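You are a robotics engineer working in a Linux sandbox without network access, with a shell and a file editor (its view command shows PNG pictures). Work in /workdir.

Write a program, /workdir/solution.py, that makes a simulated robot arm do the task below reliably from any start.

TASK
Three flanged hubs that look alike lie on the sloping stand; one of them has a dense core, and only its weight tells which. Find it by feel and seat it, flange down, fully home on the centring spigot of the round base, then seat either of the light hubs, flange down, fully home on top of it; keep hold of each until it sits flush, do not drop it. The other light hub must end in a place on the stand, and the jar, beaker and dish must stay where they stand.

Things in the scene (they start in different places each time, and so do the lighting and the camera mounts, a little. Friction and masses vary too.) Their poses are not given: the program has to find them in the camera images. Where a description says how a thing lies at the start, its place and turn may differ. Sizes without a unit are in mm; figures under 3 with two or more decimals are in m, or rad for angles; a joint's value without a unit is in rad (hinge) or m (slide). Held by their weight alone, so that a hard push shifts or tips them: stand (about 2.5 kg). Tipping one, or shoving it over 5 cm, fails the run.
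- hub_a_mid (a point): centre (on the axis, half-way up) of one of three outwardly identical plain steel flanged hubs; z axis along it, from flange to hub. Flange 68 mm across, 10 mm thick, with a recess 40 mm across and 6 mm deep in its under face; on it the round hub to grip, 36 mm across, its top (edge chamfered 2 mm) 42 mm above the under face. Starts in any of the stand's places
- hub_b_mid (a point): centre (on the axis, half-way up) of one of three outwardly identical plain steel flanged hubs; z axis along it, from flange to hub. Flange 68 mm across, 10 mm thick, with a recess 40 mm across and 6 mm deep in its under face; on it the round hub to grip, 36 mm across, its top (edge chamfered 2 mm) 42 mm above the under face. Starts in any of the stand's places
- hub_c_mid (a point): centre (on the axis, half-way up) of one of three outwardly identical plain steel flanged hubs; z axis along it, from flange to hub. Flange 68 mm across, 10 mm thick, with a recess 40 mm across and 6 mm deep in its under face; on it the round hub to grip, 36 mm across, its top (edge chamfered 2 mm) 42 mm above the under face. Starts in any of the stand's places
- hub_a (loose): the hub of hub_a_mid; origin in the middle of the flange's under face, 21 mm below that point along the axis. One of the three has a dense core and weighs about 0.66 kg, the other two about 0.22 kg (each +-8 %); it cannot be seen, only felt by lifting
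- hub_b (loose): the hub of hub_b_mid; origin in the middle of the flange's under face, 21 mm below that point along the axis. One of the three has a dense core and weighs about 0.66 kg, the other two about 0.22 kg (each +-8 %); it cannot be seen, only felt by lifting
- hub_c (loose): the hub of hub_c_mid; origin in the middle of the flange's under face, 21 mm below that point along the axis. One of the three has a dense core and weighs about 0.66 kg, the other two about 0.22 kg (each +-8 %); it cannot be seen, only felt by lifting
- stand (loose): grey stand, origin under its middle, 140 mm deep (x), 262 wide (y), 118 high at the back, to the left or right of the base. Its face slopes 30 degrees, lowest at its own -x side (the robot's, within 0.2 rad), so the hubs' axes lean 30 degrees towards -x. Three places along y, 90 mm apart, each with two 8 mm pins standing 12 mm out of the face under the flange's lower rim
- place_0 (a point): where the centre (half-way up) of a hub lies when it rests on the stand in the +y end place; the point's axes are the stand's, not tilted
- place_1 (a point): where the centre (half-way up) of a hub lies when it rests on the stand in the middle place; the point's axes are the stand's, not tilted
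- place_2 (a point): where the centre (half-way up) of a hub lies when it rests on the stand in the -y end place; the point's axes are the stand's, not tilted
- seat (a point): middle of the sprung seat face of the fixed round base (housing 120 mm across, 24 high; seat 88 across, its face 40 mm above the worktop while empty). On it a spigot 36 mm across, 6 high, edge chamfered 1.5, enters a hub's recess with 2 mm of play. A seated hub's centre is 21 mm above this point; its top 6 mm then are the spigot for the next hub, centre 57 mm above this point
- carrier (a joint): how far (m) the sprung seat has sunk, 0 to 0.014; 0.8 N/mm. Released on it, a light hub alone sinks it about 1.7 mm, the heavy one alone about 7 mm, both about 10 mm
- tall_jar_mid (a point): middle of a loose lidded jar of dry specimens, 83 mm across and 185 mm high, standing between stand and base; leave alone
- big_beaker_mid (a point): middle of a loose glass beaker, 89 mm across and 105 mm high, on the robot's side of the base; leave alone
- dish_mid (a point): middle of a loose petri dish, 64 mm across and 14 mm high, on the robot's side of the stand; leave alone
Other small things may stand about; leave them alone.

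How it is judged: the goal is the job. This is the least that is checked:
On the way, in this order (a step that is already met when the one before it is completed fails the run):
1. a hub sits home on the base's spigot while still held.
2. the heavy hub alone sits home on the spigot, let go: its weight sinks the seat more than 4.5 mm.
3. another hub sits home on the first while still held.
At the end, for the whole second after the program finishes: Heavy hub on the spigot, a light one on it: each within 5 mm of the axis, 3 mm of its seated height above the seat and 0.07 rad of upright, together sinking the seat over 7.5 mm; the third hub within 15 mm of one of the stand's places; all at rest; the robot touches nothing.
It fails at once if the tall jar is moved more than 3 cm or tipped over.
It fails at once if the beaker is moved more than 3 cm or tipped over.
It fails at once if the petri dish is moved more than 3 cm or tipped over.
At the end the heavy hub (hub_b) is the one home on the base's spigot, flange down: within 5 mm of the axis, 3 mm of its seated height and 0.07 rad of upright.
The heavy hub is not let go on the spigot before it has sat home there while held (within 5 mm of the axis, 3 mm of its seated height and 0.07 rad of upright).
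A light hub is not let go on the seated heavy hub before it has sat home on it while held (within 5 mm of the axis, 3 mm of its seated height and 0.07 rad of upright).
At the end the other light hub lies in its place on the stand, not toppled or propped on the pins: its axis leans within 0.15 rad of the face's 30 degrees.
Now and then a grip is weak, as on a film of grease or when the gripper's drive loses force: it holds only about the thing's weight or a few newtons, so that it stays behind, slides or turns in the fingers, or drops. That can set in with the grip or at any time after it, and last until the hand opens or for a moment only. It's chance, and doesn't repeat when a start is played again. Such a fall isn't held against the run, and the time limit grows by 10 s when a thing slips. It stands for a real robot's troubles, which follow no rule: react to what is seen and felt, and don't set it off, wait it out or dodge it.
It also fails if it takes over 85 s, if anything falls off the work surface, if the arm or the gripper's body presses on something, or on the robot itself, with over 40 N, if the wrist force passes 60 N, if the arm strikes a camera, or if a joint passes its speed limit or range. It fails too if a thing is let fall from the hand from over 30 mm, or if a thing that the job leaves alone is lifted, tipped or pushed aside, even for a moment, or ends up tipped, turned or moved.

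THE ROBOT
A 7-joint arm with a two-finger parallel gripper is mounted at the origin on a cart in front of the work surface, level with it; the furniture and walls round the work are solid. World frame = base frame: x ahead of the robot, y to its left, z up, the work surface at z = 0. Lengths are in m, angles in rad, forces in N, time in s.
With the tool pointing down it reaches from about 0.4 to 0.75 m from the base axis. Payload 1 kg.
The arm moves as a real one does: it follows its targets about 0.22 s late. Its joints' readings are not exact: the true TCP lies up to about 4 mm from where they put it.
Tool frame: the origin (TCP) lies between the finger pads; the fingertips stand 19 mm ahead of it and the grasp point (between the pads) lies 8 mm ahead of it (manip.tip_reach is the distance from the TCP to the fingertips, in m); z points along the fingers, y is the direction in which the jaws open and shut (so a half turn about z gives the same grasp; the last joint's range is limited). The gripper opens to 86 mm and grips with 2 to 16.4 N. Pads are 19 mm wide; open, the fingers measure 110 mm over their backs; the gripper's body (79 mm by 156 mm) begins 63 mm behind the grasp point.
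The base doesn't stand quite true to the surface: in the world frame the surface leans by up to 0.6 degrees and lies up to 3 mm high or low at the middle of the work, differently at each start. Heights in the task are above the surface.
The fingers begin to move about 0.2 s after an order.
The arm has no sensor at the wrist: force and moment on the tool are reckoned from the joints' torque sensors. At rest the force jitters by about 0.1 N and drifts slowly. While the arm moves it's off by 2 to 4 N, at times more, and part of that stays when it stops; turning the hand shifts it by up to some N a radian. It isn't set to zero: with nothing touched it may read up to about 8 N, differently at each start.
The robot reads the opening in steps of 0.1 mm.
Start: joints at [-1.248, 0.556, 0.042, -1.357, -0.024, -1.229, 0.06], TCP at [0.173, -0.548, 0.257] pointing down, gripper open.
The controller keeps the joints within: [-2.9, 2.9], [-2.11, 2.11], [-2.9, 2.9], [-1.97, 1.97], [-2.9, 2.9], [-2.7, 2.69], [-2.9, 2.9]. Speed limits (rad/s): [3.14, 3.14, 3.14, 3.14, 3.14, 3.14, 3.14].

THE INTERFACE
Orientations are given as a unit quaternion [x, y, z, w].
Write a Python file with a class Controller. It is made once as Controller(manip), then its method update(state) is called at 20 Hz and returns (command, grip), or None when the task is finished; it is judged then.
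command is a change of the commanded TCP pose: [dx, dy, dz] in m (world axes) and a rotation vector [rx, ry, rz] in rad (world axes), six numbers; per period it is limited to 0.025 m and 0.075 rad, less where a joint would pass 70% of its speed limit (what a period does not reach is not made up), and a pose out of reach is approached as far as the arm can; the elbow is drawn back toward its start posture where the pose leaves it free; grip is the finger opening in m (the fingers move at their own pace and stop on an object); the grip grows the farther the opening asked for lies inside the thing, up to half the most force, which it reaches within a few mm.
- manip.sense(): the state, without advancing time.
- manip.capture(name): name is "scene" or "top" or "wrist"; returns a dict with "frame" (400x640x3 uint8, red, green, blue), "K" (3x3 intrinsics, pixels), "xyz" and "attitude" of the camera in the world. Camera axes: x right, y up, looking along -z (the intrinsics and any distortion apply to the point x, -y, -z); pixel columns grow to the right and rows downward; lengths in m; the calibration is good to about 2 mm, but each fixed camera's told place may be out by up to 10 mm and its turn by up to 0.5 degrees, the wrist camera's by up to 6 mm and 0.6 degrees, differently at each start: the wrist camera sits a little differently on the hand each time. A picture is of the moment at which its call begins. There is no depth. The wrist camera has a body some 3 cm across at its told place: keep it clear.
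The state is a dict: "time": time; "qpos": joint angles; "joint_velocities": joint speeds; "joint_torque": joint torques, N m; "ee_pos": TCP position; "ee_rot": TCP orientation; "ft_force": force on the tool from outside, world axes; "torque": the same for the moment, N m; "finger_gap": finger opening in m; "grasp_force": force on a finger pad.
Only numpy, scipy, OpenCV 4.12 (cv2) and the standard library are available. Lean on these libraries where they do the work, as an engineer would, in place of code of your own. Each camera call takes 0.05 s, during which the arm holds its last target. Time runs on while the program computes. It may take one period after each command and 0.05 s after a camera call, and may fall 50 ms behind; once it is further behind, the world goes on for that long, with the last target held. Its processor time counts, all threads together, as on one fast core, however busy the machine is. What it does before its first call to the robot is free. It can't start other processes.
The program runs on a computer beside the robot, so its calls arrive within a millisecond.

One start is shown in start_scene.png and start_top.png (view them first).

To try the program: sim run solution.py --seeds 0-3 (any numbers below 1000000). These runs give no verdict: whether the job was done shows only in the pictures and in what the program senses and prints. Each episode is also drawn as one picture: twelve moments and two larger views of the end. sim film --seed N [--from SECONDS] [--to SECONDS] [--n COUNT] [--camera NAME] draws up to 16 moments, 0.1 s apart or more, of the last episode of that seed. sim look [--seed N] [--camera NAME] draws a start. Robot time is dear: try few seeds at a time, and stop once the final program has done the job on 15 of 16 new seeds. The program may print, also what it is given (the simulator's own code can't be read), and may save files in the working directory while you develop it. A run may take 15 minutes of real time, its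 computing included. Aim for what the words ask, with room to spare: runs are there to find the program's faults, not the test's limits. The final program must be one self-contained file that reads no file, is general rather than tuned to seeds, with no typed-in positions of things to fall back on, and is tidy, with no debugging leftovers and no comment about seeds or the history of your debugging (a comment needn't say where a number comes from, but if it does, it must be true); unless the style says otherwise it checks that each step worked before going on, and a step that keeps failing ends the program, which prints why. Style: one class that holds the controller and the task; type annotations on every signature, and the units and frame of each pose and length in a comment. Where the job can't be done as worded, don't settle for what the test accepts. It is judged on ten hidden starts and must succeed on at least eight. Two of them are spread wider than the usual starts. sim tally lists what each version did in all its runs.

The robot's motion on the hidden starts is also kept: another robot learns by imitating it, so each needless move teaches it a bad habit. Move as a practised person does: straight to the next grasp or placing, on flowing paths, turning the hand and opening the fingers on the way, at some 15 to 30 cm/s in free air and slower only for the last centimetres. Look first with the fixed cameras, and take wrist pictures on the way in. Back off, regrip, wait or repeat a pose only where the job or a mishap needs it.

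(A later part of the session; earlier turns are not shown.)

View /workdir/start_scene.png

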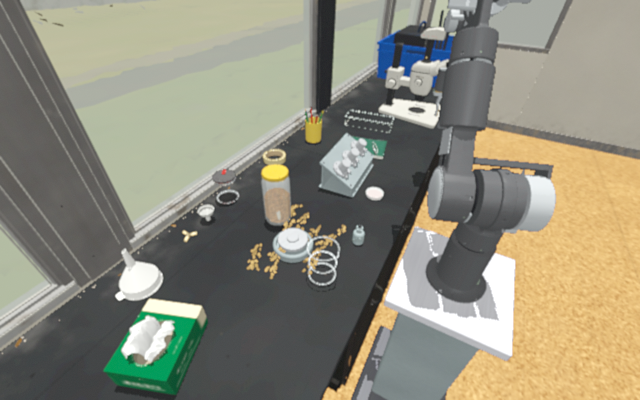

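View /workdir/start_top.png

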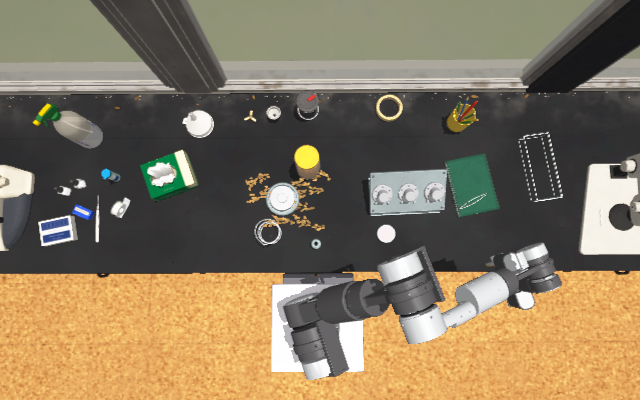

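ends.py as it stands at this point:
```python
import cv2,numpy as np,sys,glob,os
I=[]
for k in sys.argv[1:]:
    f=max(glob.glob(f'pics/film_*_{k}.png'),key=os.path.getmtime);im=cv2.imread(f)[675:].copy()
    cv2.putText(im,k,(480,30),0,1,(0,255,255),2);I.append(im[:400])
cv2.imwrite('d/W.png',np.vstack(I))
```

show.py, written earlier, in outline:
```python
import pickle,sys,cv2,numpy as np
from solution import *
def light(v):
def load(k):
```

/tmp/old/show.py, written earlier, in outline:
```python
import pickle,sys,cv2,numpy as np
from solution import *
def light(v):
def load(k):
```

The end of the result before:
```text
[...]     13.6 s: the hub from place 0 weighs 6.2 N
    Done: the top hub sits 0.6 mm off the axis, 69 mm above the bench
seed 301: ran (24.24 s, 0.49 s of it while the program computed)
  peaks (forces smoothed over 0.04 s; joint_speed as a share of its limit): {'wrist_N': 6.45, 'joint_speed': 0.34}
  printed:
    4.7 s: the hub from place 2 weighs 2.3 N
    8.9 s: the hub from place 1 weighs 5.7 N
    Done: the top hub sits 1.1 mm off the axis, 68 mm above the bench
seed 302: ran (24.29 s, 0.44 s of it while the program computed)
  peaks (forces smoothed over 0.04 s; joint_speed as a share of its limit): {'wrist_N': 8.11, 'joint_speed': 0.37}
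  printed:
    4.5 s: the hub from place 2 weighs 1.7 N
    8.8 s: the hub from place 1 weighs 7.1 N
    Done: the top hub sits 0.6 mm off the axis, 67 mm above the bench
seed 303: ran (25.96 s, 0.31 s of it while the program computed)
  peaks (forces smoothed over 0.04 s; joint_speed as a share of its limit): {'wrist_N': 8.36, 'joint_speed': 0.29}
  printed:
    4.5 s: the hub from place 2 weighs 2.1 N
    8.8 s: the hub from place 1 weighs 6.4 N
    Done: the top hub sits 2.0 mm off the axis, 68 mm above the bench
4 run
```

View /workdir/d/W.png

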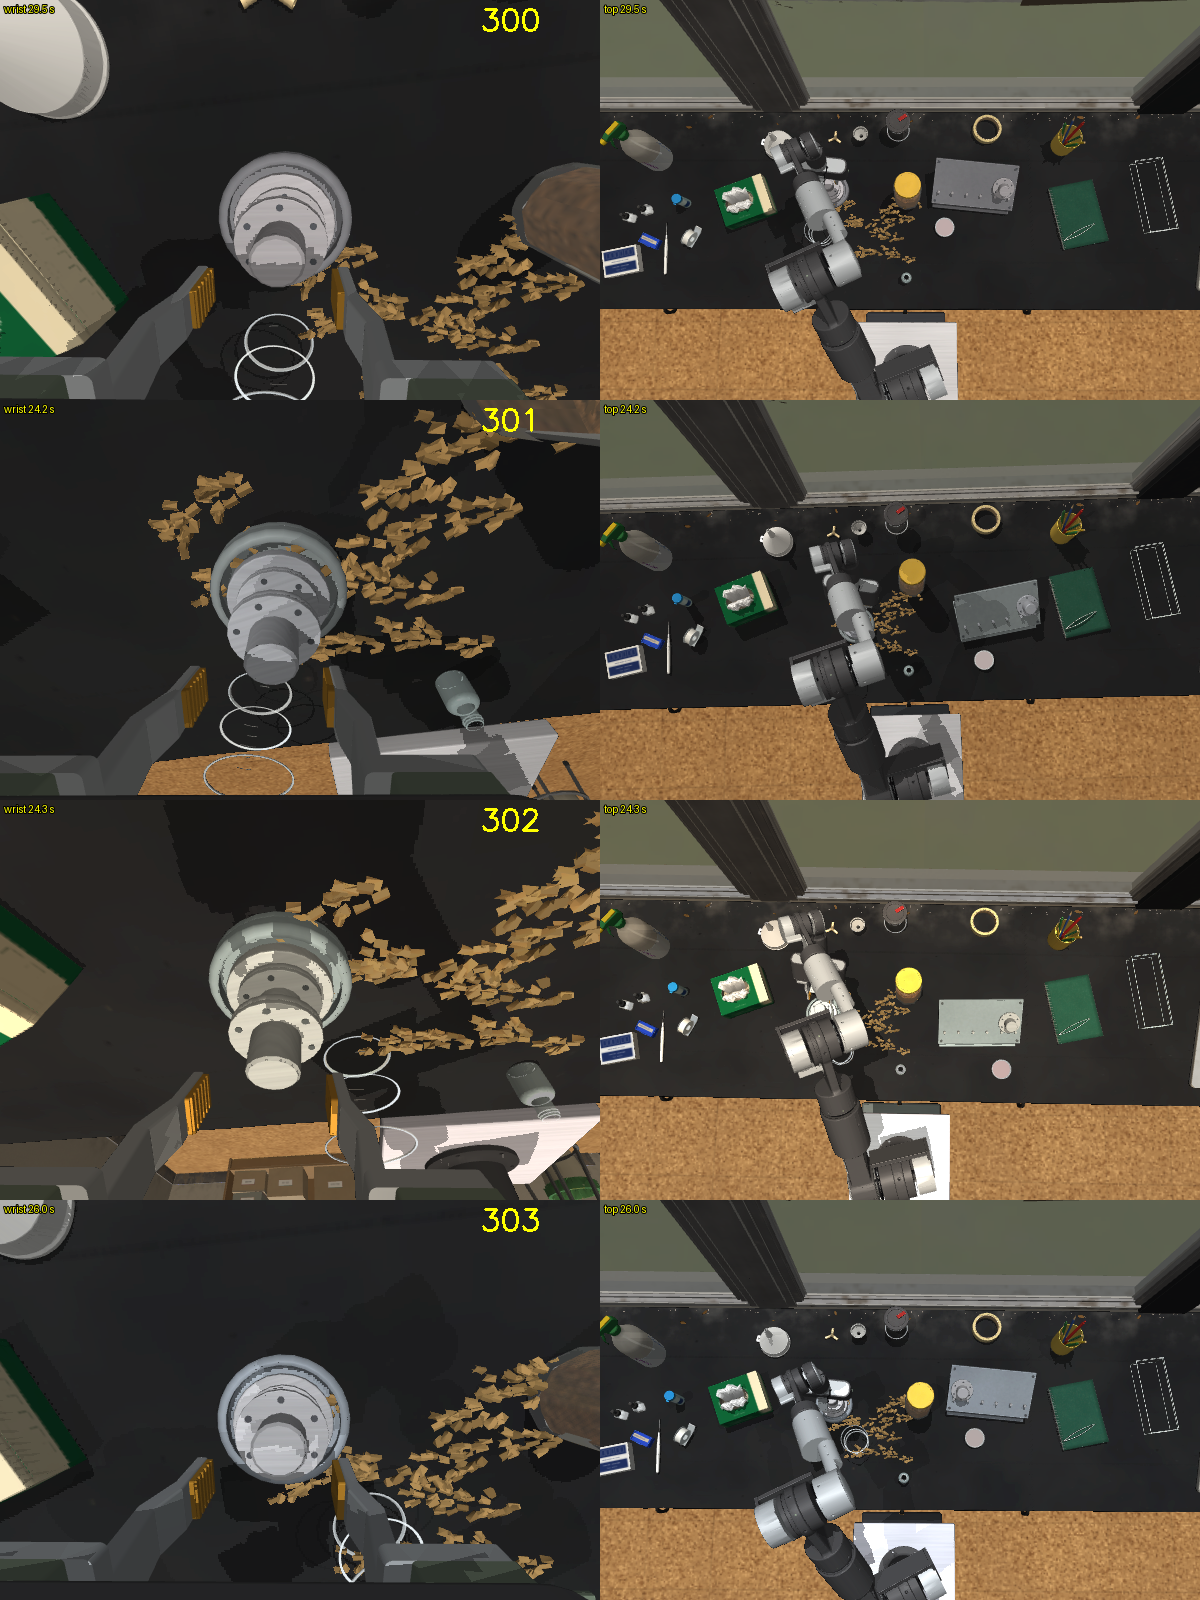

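```bash
cd /workdir && sim run solution.py --seeds 304-307 | grep -v drawn; python3 ends.py 304 305 306 307
```

View /workdir/d/W.png

```text
seed 304: ran (27.33 s, 0.33 s of it while the program computed)
  peaks (forces smoothed over 0.04 s; joint_speed as a share of its limit): {'wrist_N': 7.06, 'joint_speed': 0.23}
  printed:
    7.0 s: the hub from place 0 weighs 1.5 N
    11.2 s: the hub from place 1 weighs 6.4 N
    Done: the top hub sits 1.9 mm off the axis, 68 mm above the bench
seed 305: ran (29.53 s, 0.53 s of it while the program computed)
  peaks (forces smoothed over 0.04 s; joint_speed as a share of its limit): {'wrist_N': 7.54, 'joint_speed': 0.3}
  printed:
    4.9 s: the hub from place 2 weighs 2.0 N
    9.1 s: the hub from place 1 weighs 2.4 N
    13.4 s: the hub from place 0 weighs 7.6 N
    Done: the top hub sits 1.0 mm off the axis, 68 mm above the bench
seed 306: ran (24.95 s, 0.75 s of it while the program computed)
  peaks (forces smoothed over 0.04 s; joint_speed as a share of its limit): {'wrist_N': 7.17, 'joint_speed': 0.33}
  printed:
    5.0 s: the hub from place 2 weighs 6.8 N
    15.7 s: the hub slips, gripping it again
    Done: the top hub sits 1.7 mm off the axis, 68 mm above the bench
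seed 307: ran (25.13 s, 0.63 s of it while the program computed)
  peaks (forces smoothed over 0.04 s; joint_speed as a share of its limit): {'wrist_N': 6.66, 'joint_speed': 0.24}
  printed:
    7.3 s: the hub from place 0 weighs 5.7 N
    Done: the top hub sits 1.1 mm off the axis, 68 mm above the bench
4 run
```

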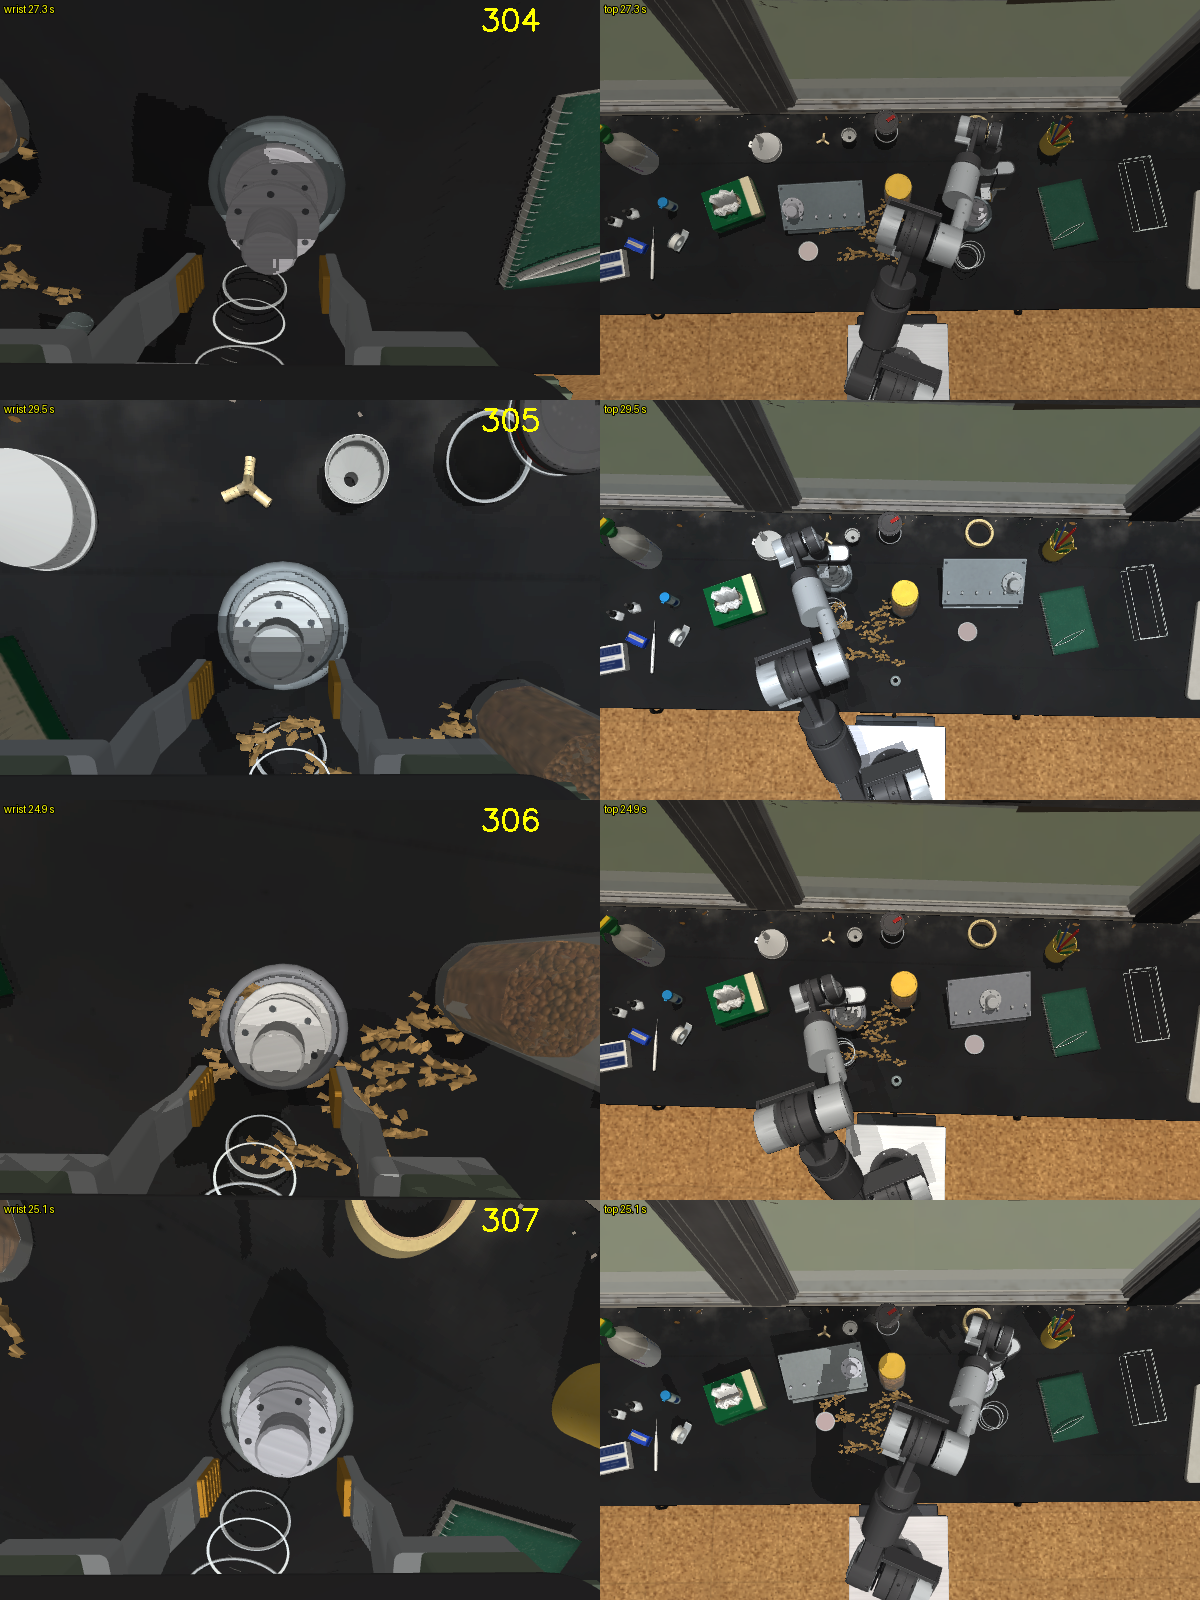

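```bash
cd /workdir && sim run solution.py --seeds 308-311 | grep -v drawn; python3 ends.py 308 309 310 311
```

View /workdir/d/W.png

```text
seed 308: ran (25.03 s, 0.38 s of it while the program computed)
  peaks (forces smoothed over 0.04 s; joint_speed as a share of its limit): {'wrist_N': 8.09, 'joint_speed': 0.29}
  printed:
    4.2 s: the hub from place 2 weighs 2.1 N
    8.5 s: the hub from place 1 weighs 6.5 N
    Done: the top hub sits 1.8 mm off the axis, 68 mm above the bench
seed 309: ran (34.01 s, 0.76 s of it while the program computed)
  peaks (forces smoothed over 0.04 s; joint_speed as a share of its limit): {'wrist_N': 9.28, 'joint_speed': 0.3}
  printed:
    4.1 s: looking for a hub that got away
    7.5 s: the hub from place 0 weighs 2.0 N
    11.7 s: the hub from place 1 weighs 1.9 N
    16.2 s: looking for a hub that got away
    18.9 s: the hub from place 2 weighs 6.9 N
    Done: the top hub sits 1.9 mm off the axis, 67 mm above the bench
seed 310: ran (32.58 s, 0.38 s of it while the program computed)
  peaks (forces smoothed over 0.04 s; joint_speed as a share of its limit): {'wrist_N': 6.95, 'joint_speed': 0.26}
  printed:
    7.5 s: the hub from place 0 weighs 1.7 N
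    11.8 s: the hub from place 1 weighs 1.7 N
    16.0 s: the hub from place 2 weighs 6.6 N
    Done: the top hub sits 1.7 mm off the axis, 66 mm above the bench
seed 311: ran (29.07 s, 0.47 s of it while the program computed)
  peaks (forces smoothed over 0.04 s; joint_speed as a share of its limit): {'wrist_N': 6.75, 'joint_speed': 0.25}
  printed:
    7.0 s: the hub from place 0 weighs 1.4 N
    11.2 s: the hub from place 1 weighs 5.8 N
    Done: the top hub sits 1.4 mm off the axis, 67 mm above the bench
4 run
```

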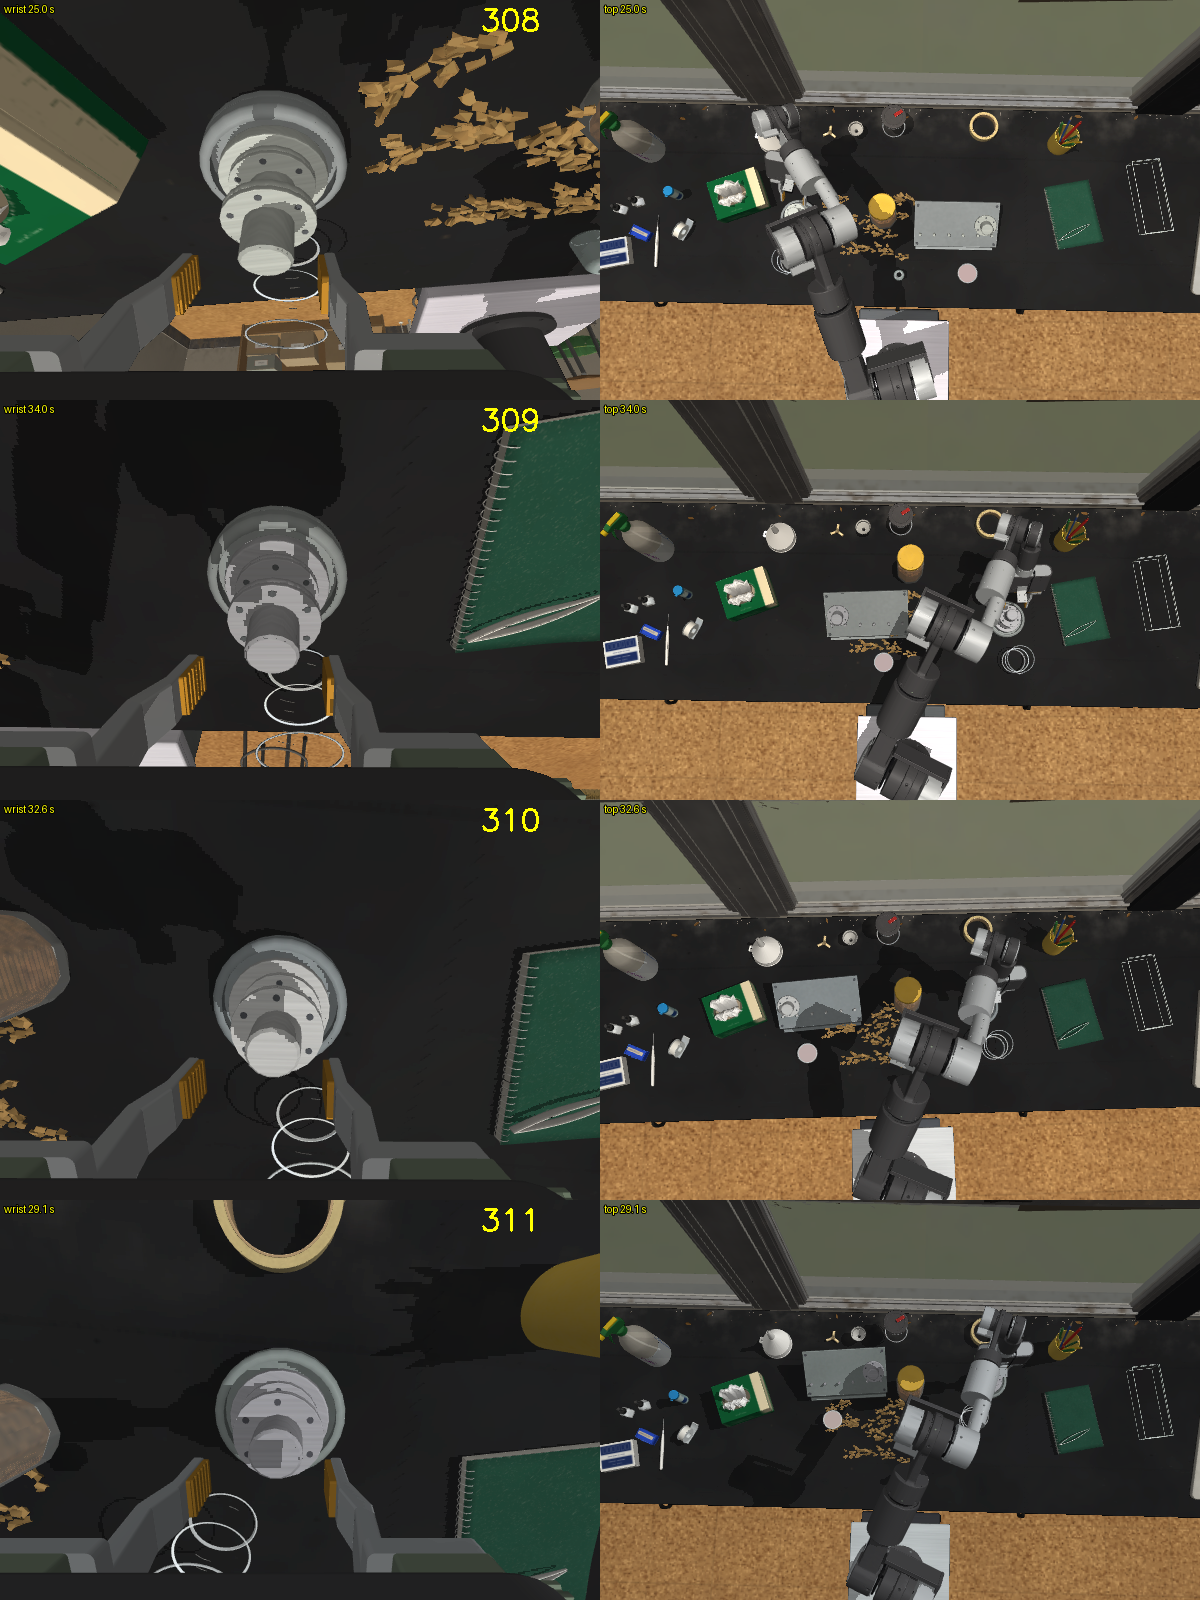

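```bash
cd /workdir && sim film --seed 309 --from 2.2 --to 6.7 --n 16 --camera wrist
```

View /workdir/pics/part_3_309.png

```text
picture: /workdir/pics/part_3_309.png
```

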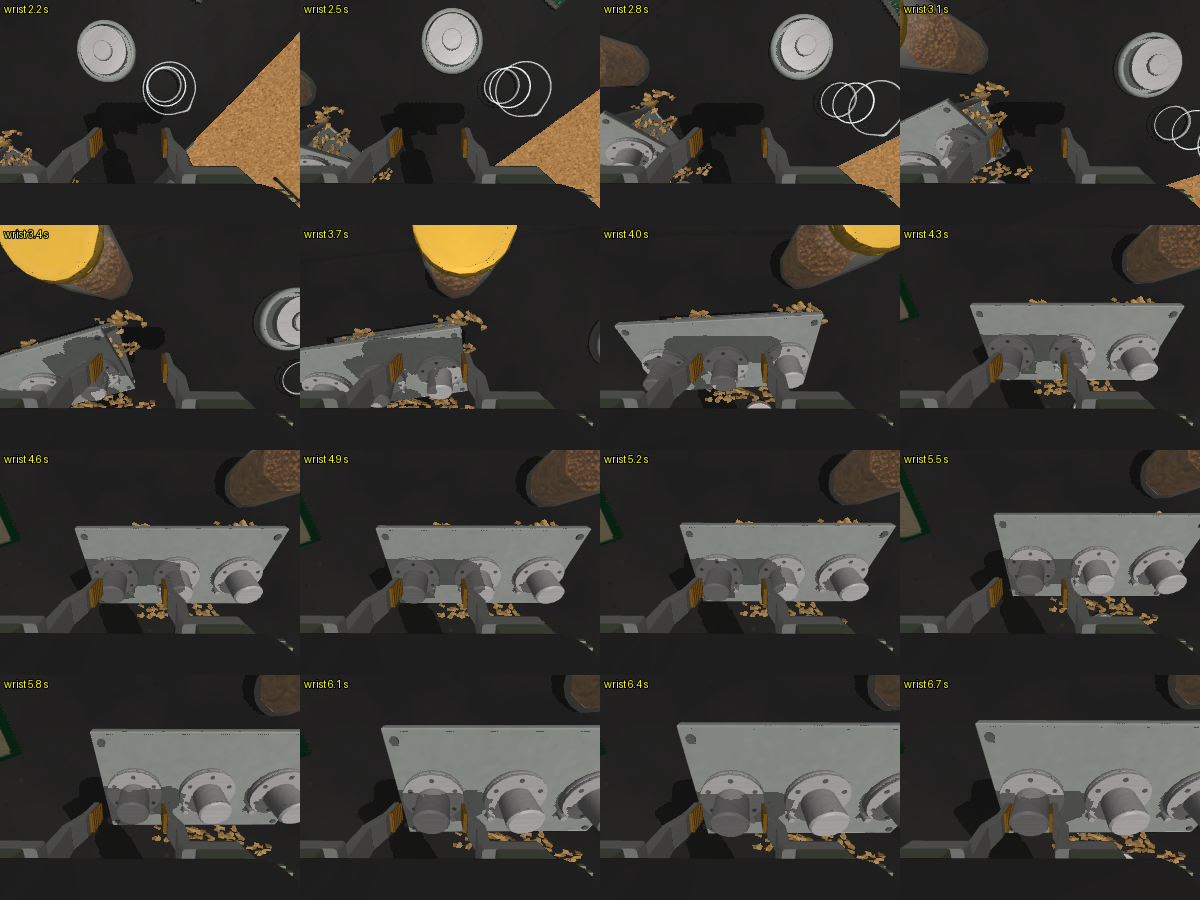

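```bash
cd /workdir && sim run solution.py --seeds 312-315 | grep -v drawn; python3 ends.py 312 313 314 315
```

View /workdir/d/W.png

```text
seed 312: ran (26.37 s, 0.47 s of it while the program computed)
  peaks (forces smoothed over 0.04 s; joint_speed as a share of its limit): {'wrist_N': 7.21, 'joint_speed': 0.28}
  printed:
    6.3 s: the hub from place 0 weighs 2.5 N
    10.6 s: the hub from place 1 weighs 6.2 N
    Done: the top hub sits 1.7 mm off the axis, 68 mm above the bench
seed 313: ran (10.47 s, 0.82 s of it while the program computed)
  peaks (forces smoothed over 0.04 s; joint_speed as a share of its limit): {'wrist_N': 2.44, 'joint_speed': 0.38}
  printed:
    5.4 s: looking for a hub that got away
    Stopped: a hub is lost: it is nowhere to be seen standing on its flange
seed 314: ran (23.87 s, 0.32 s of it while the program computed)
  peaks (forces smoothed over 0.04 s; joint_speed as a share of its limit): {'wrist_N': 7.12, 'joint_speed': 0.26}
  printed:
    4.2 s: the hub from place 2 weighs 2.7 N
    8.4 s: the hub from place 1 weighs 6.2 N
    Done: the top hub sits 0.6 mm off the axis, 68 mm above the bench
seed 315: ran (25.87 s, 0.33 s of it while the program computed)
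  peaks (forces smoothed over 0.04 s; joint_speed as a share of its limit): {'wrist_N': 7.71, 'joint_speed': 0.27}
  printed:
    6.5 s: the hub from place 0 weighs 1.4 N
    10.6 s: the hub from place 1 weighs 8.3 N
    Done: the top hub sits 2.0 mm off the axis, 67 mm above the bench
4 run
```

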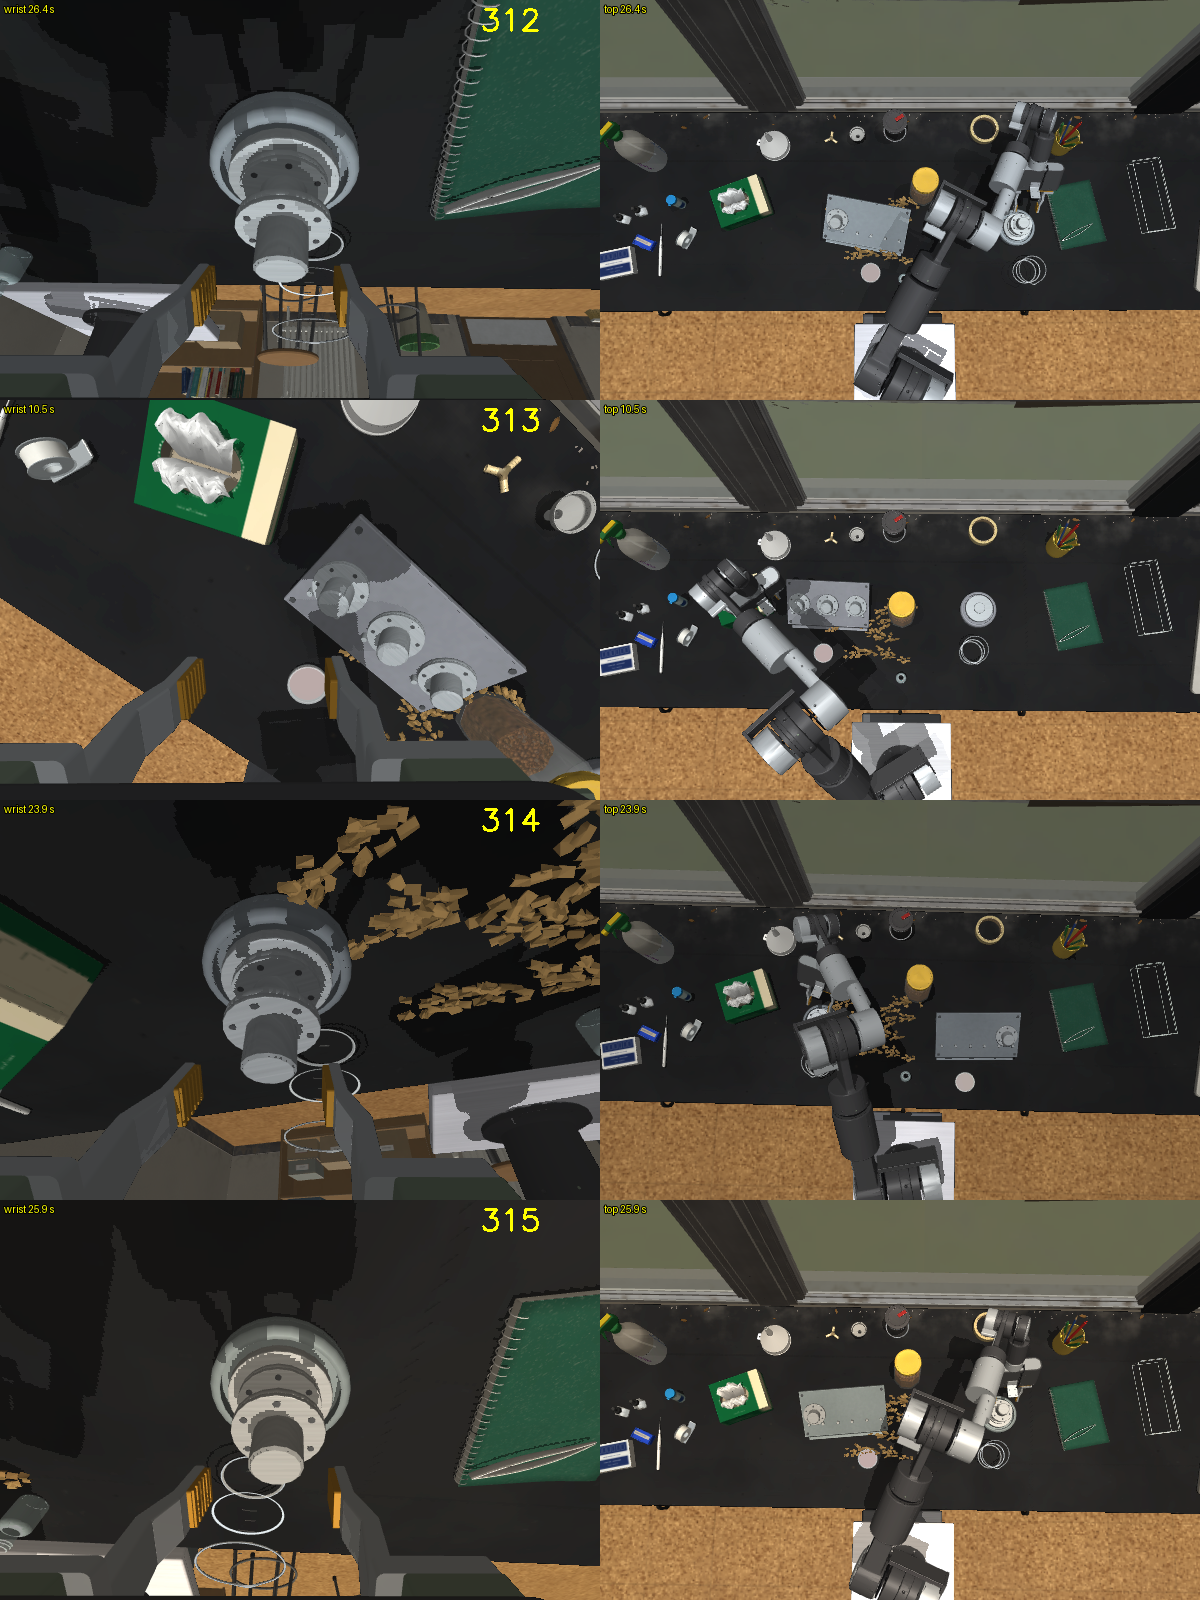

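```bash
cd /workdir && sim film --seed 313 --from 3.0 --to 9.0 --n 16 --camera wrist; sim tally | tail -25; md5sum solution.py
```

View /workdir/pics/part_4_313.png

```text
picture: /workdir/pics/part_4_313.png
versions 1-5: 22 runs
version 6, dev.py: 4 runs, on seeds 8-11; peak wrist force 8 N, highest fall 146 mm, largest shift of a thing to be left alone 0 mm
version 7, dev.py: 4 runs, on seeds 12-15; peak wrist force 8 N, highest fall 69 mm, largest shift of a thing to be left alone 0 mm
version 8, dev.py: 3 runs, on seeds 16-18; peak wrist force 24 N, highest fall 1 mm, largest shift of a thing to be left alone 0 mm
version 9, dev.py: 4 runs, on seeds 17-20; peak wrist force 8 N, highest fall 0 mm, largest shift of a thing to be left alone 0 mm
version 10, dev.py: 3 runs, on seeds 21-23; peak wrist force 49 N, highest fall 34 mm, largest shift of a thing to be left alone 0 mm
version 11, dev.py: 2 runs, on seeds 23-24; peak wrist force 19 N, highest fall 38 mm, largest shift of a thing to be left alone 0 mm
version 12, solution.py: 8 runs, on seeds 100-107; peak wrist force 15 N, highest fall 0 mm, largest shift of a thing to be left alone 0 mm
version 13, dev.py: 1 runs, on seeds 106; peak wrist force 8 N, highest fall 0 mm, largest shift of a thing to be left alone 0 mm
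version 14, dev.py: 1 runs, on seeds 106; peak wrist force 4 N, highest fall 0 mm, largest shift of a thing to be left alone 0 mm
version 15, solution.py: 4 runs, on seeds 200-203; peak wrist force 8 N, highest fall 0 mm, largest shift of a thing to be left alone 0 mm
version 16, dev.py: 1 runs, on seeds 203; peak wrist force 7 N, highest fall 0 mm, largest shift of a thing to be left alone 0 mm
version 17, solution.py as it stands: 16 runs, on seeds 300-315; peak wrist force 11 N, highest fall 0 mm, largest shift of a thing to be left alone 0 mm
7197896f41e1784e4409ce479e9c15aa  solution.py
```

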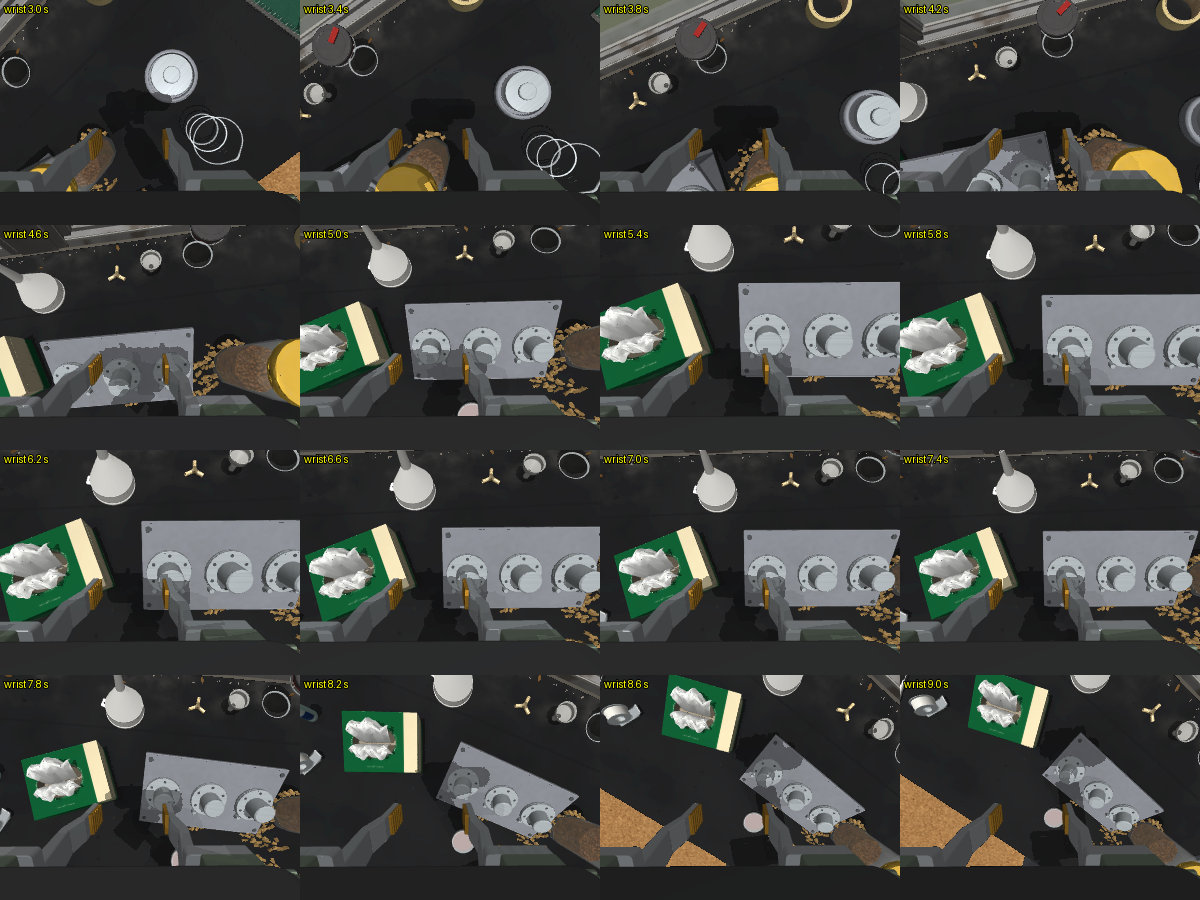

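```bash
cd /workdir && sim look --seed 313 --camera top; ls -t pics | head -3; sim tally | head -12
```

```text
picture: /workdir/pics/look_2.png
look_2.png
part_4_313.png
film_73_315.png
versions 1-5: 22 runs
version 6, dev.py: 4 runs, on seeds 8-11; peak wrist force 8 N, highest fall 146 mm, largest shift of a thing to be left alone 0 mm
version 7, dev.py: 4 runs, on seeds 12-15; peak wrist force 8 N, highest fall 69 mm, largest shift of a thing to be left alone 0 mm
version 8, dev.py: 3 runs, on seeds 16-18; peak wrist force 24 N, highest fall 1 mm, largest shift of a thing to be left alone 0 mm
version 9, dev.py: 4 runs, on seeds 17-20; peak wrist force 8 N, highest fall 0 mm, largest shift of a thing to be left alone 0 mm
version 10, dev.py: 3 runs, on seeds 21-23; peak wrist force 49 N, highest fall 34 mm, largest shift of a thing to be left alone 0 mm
version 11, dev.py: 2 runs, on seeds 23-24; peak wrist force 19 N, highest fall 38 mm, largest shift of a thing to be left alone 0 mm
version 12, solution.py: 8 runs, on seeds 100-107; peak wrist force 15 N, highest fall 0 mm, largest shift of a thing to be left alone 0 mm
version 13, dev.py: 1 runs, on seeds 106; peak wrist force 8 N, highest fall 0 mm, largest shift of a thing to be left alone 0 mm
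version 14, dev.py: 1 runs, on seeds 106; peak wrist force 4 N, highest fall 0 mm, largest shift of a thing to be left alone 0 mm
version 15, solution.py: 4 runs, on seeds 200-203; peak wrist force 8 N, highest fall 0 mm, largest shift of a thing to be left alone 0 mm
version 16, dev.py: 1 runs, on seeds 203; peak wrist force 7 N, highest fall 0 mm, largest shift of a thing to be left alone 0 mm
```

View /workdir/pics/look_2.png

```bash
cd /workdir && python3 - <<'E'
from show import *
d=load(24);v=d['V'][0];f=cv2.imread('pics/look_2.png')[...,::-1];print(f.shape,v.frame.shape)
f=cv2.resize(f,(640,400),interpolation=cv2.INTER_AREA)
for g in (1,1.15,1.3,1.5):
    class M:
        def sense(s): return d['L'][0]
        def capture(s,n): return dict(K=v.K,frame=(f*g).clip(0,255).astype('u1'),xyz=v.camera[:3,3],attitude=Rotation.from_matrix(v.camera[:3,:3]).as_quat())
    e=Controller(M());e.survey();print(g,e.project(v,np.eye(4),np.array([p[:3,3] for p in e.places])).round())
E
```

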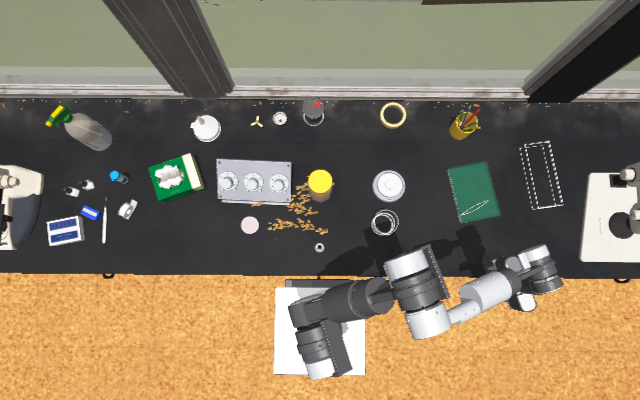

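```text
(400, 640, 3) (400, 640, 3)
1 [[228. 181.]
 [254. 182.]
 [279. 183.]]
1.15 [[228. 181.]
 [254. 182.]
 [279. 183.]]
1.3 [[228. 181.]
 [254. 182.]
 [279. 183.]]
1.5 [[228. 181.]
 [254. 182.]
 [279. 183.]]
```

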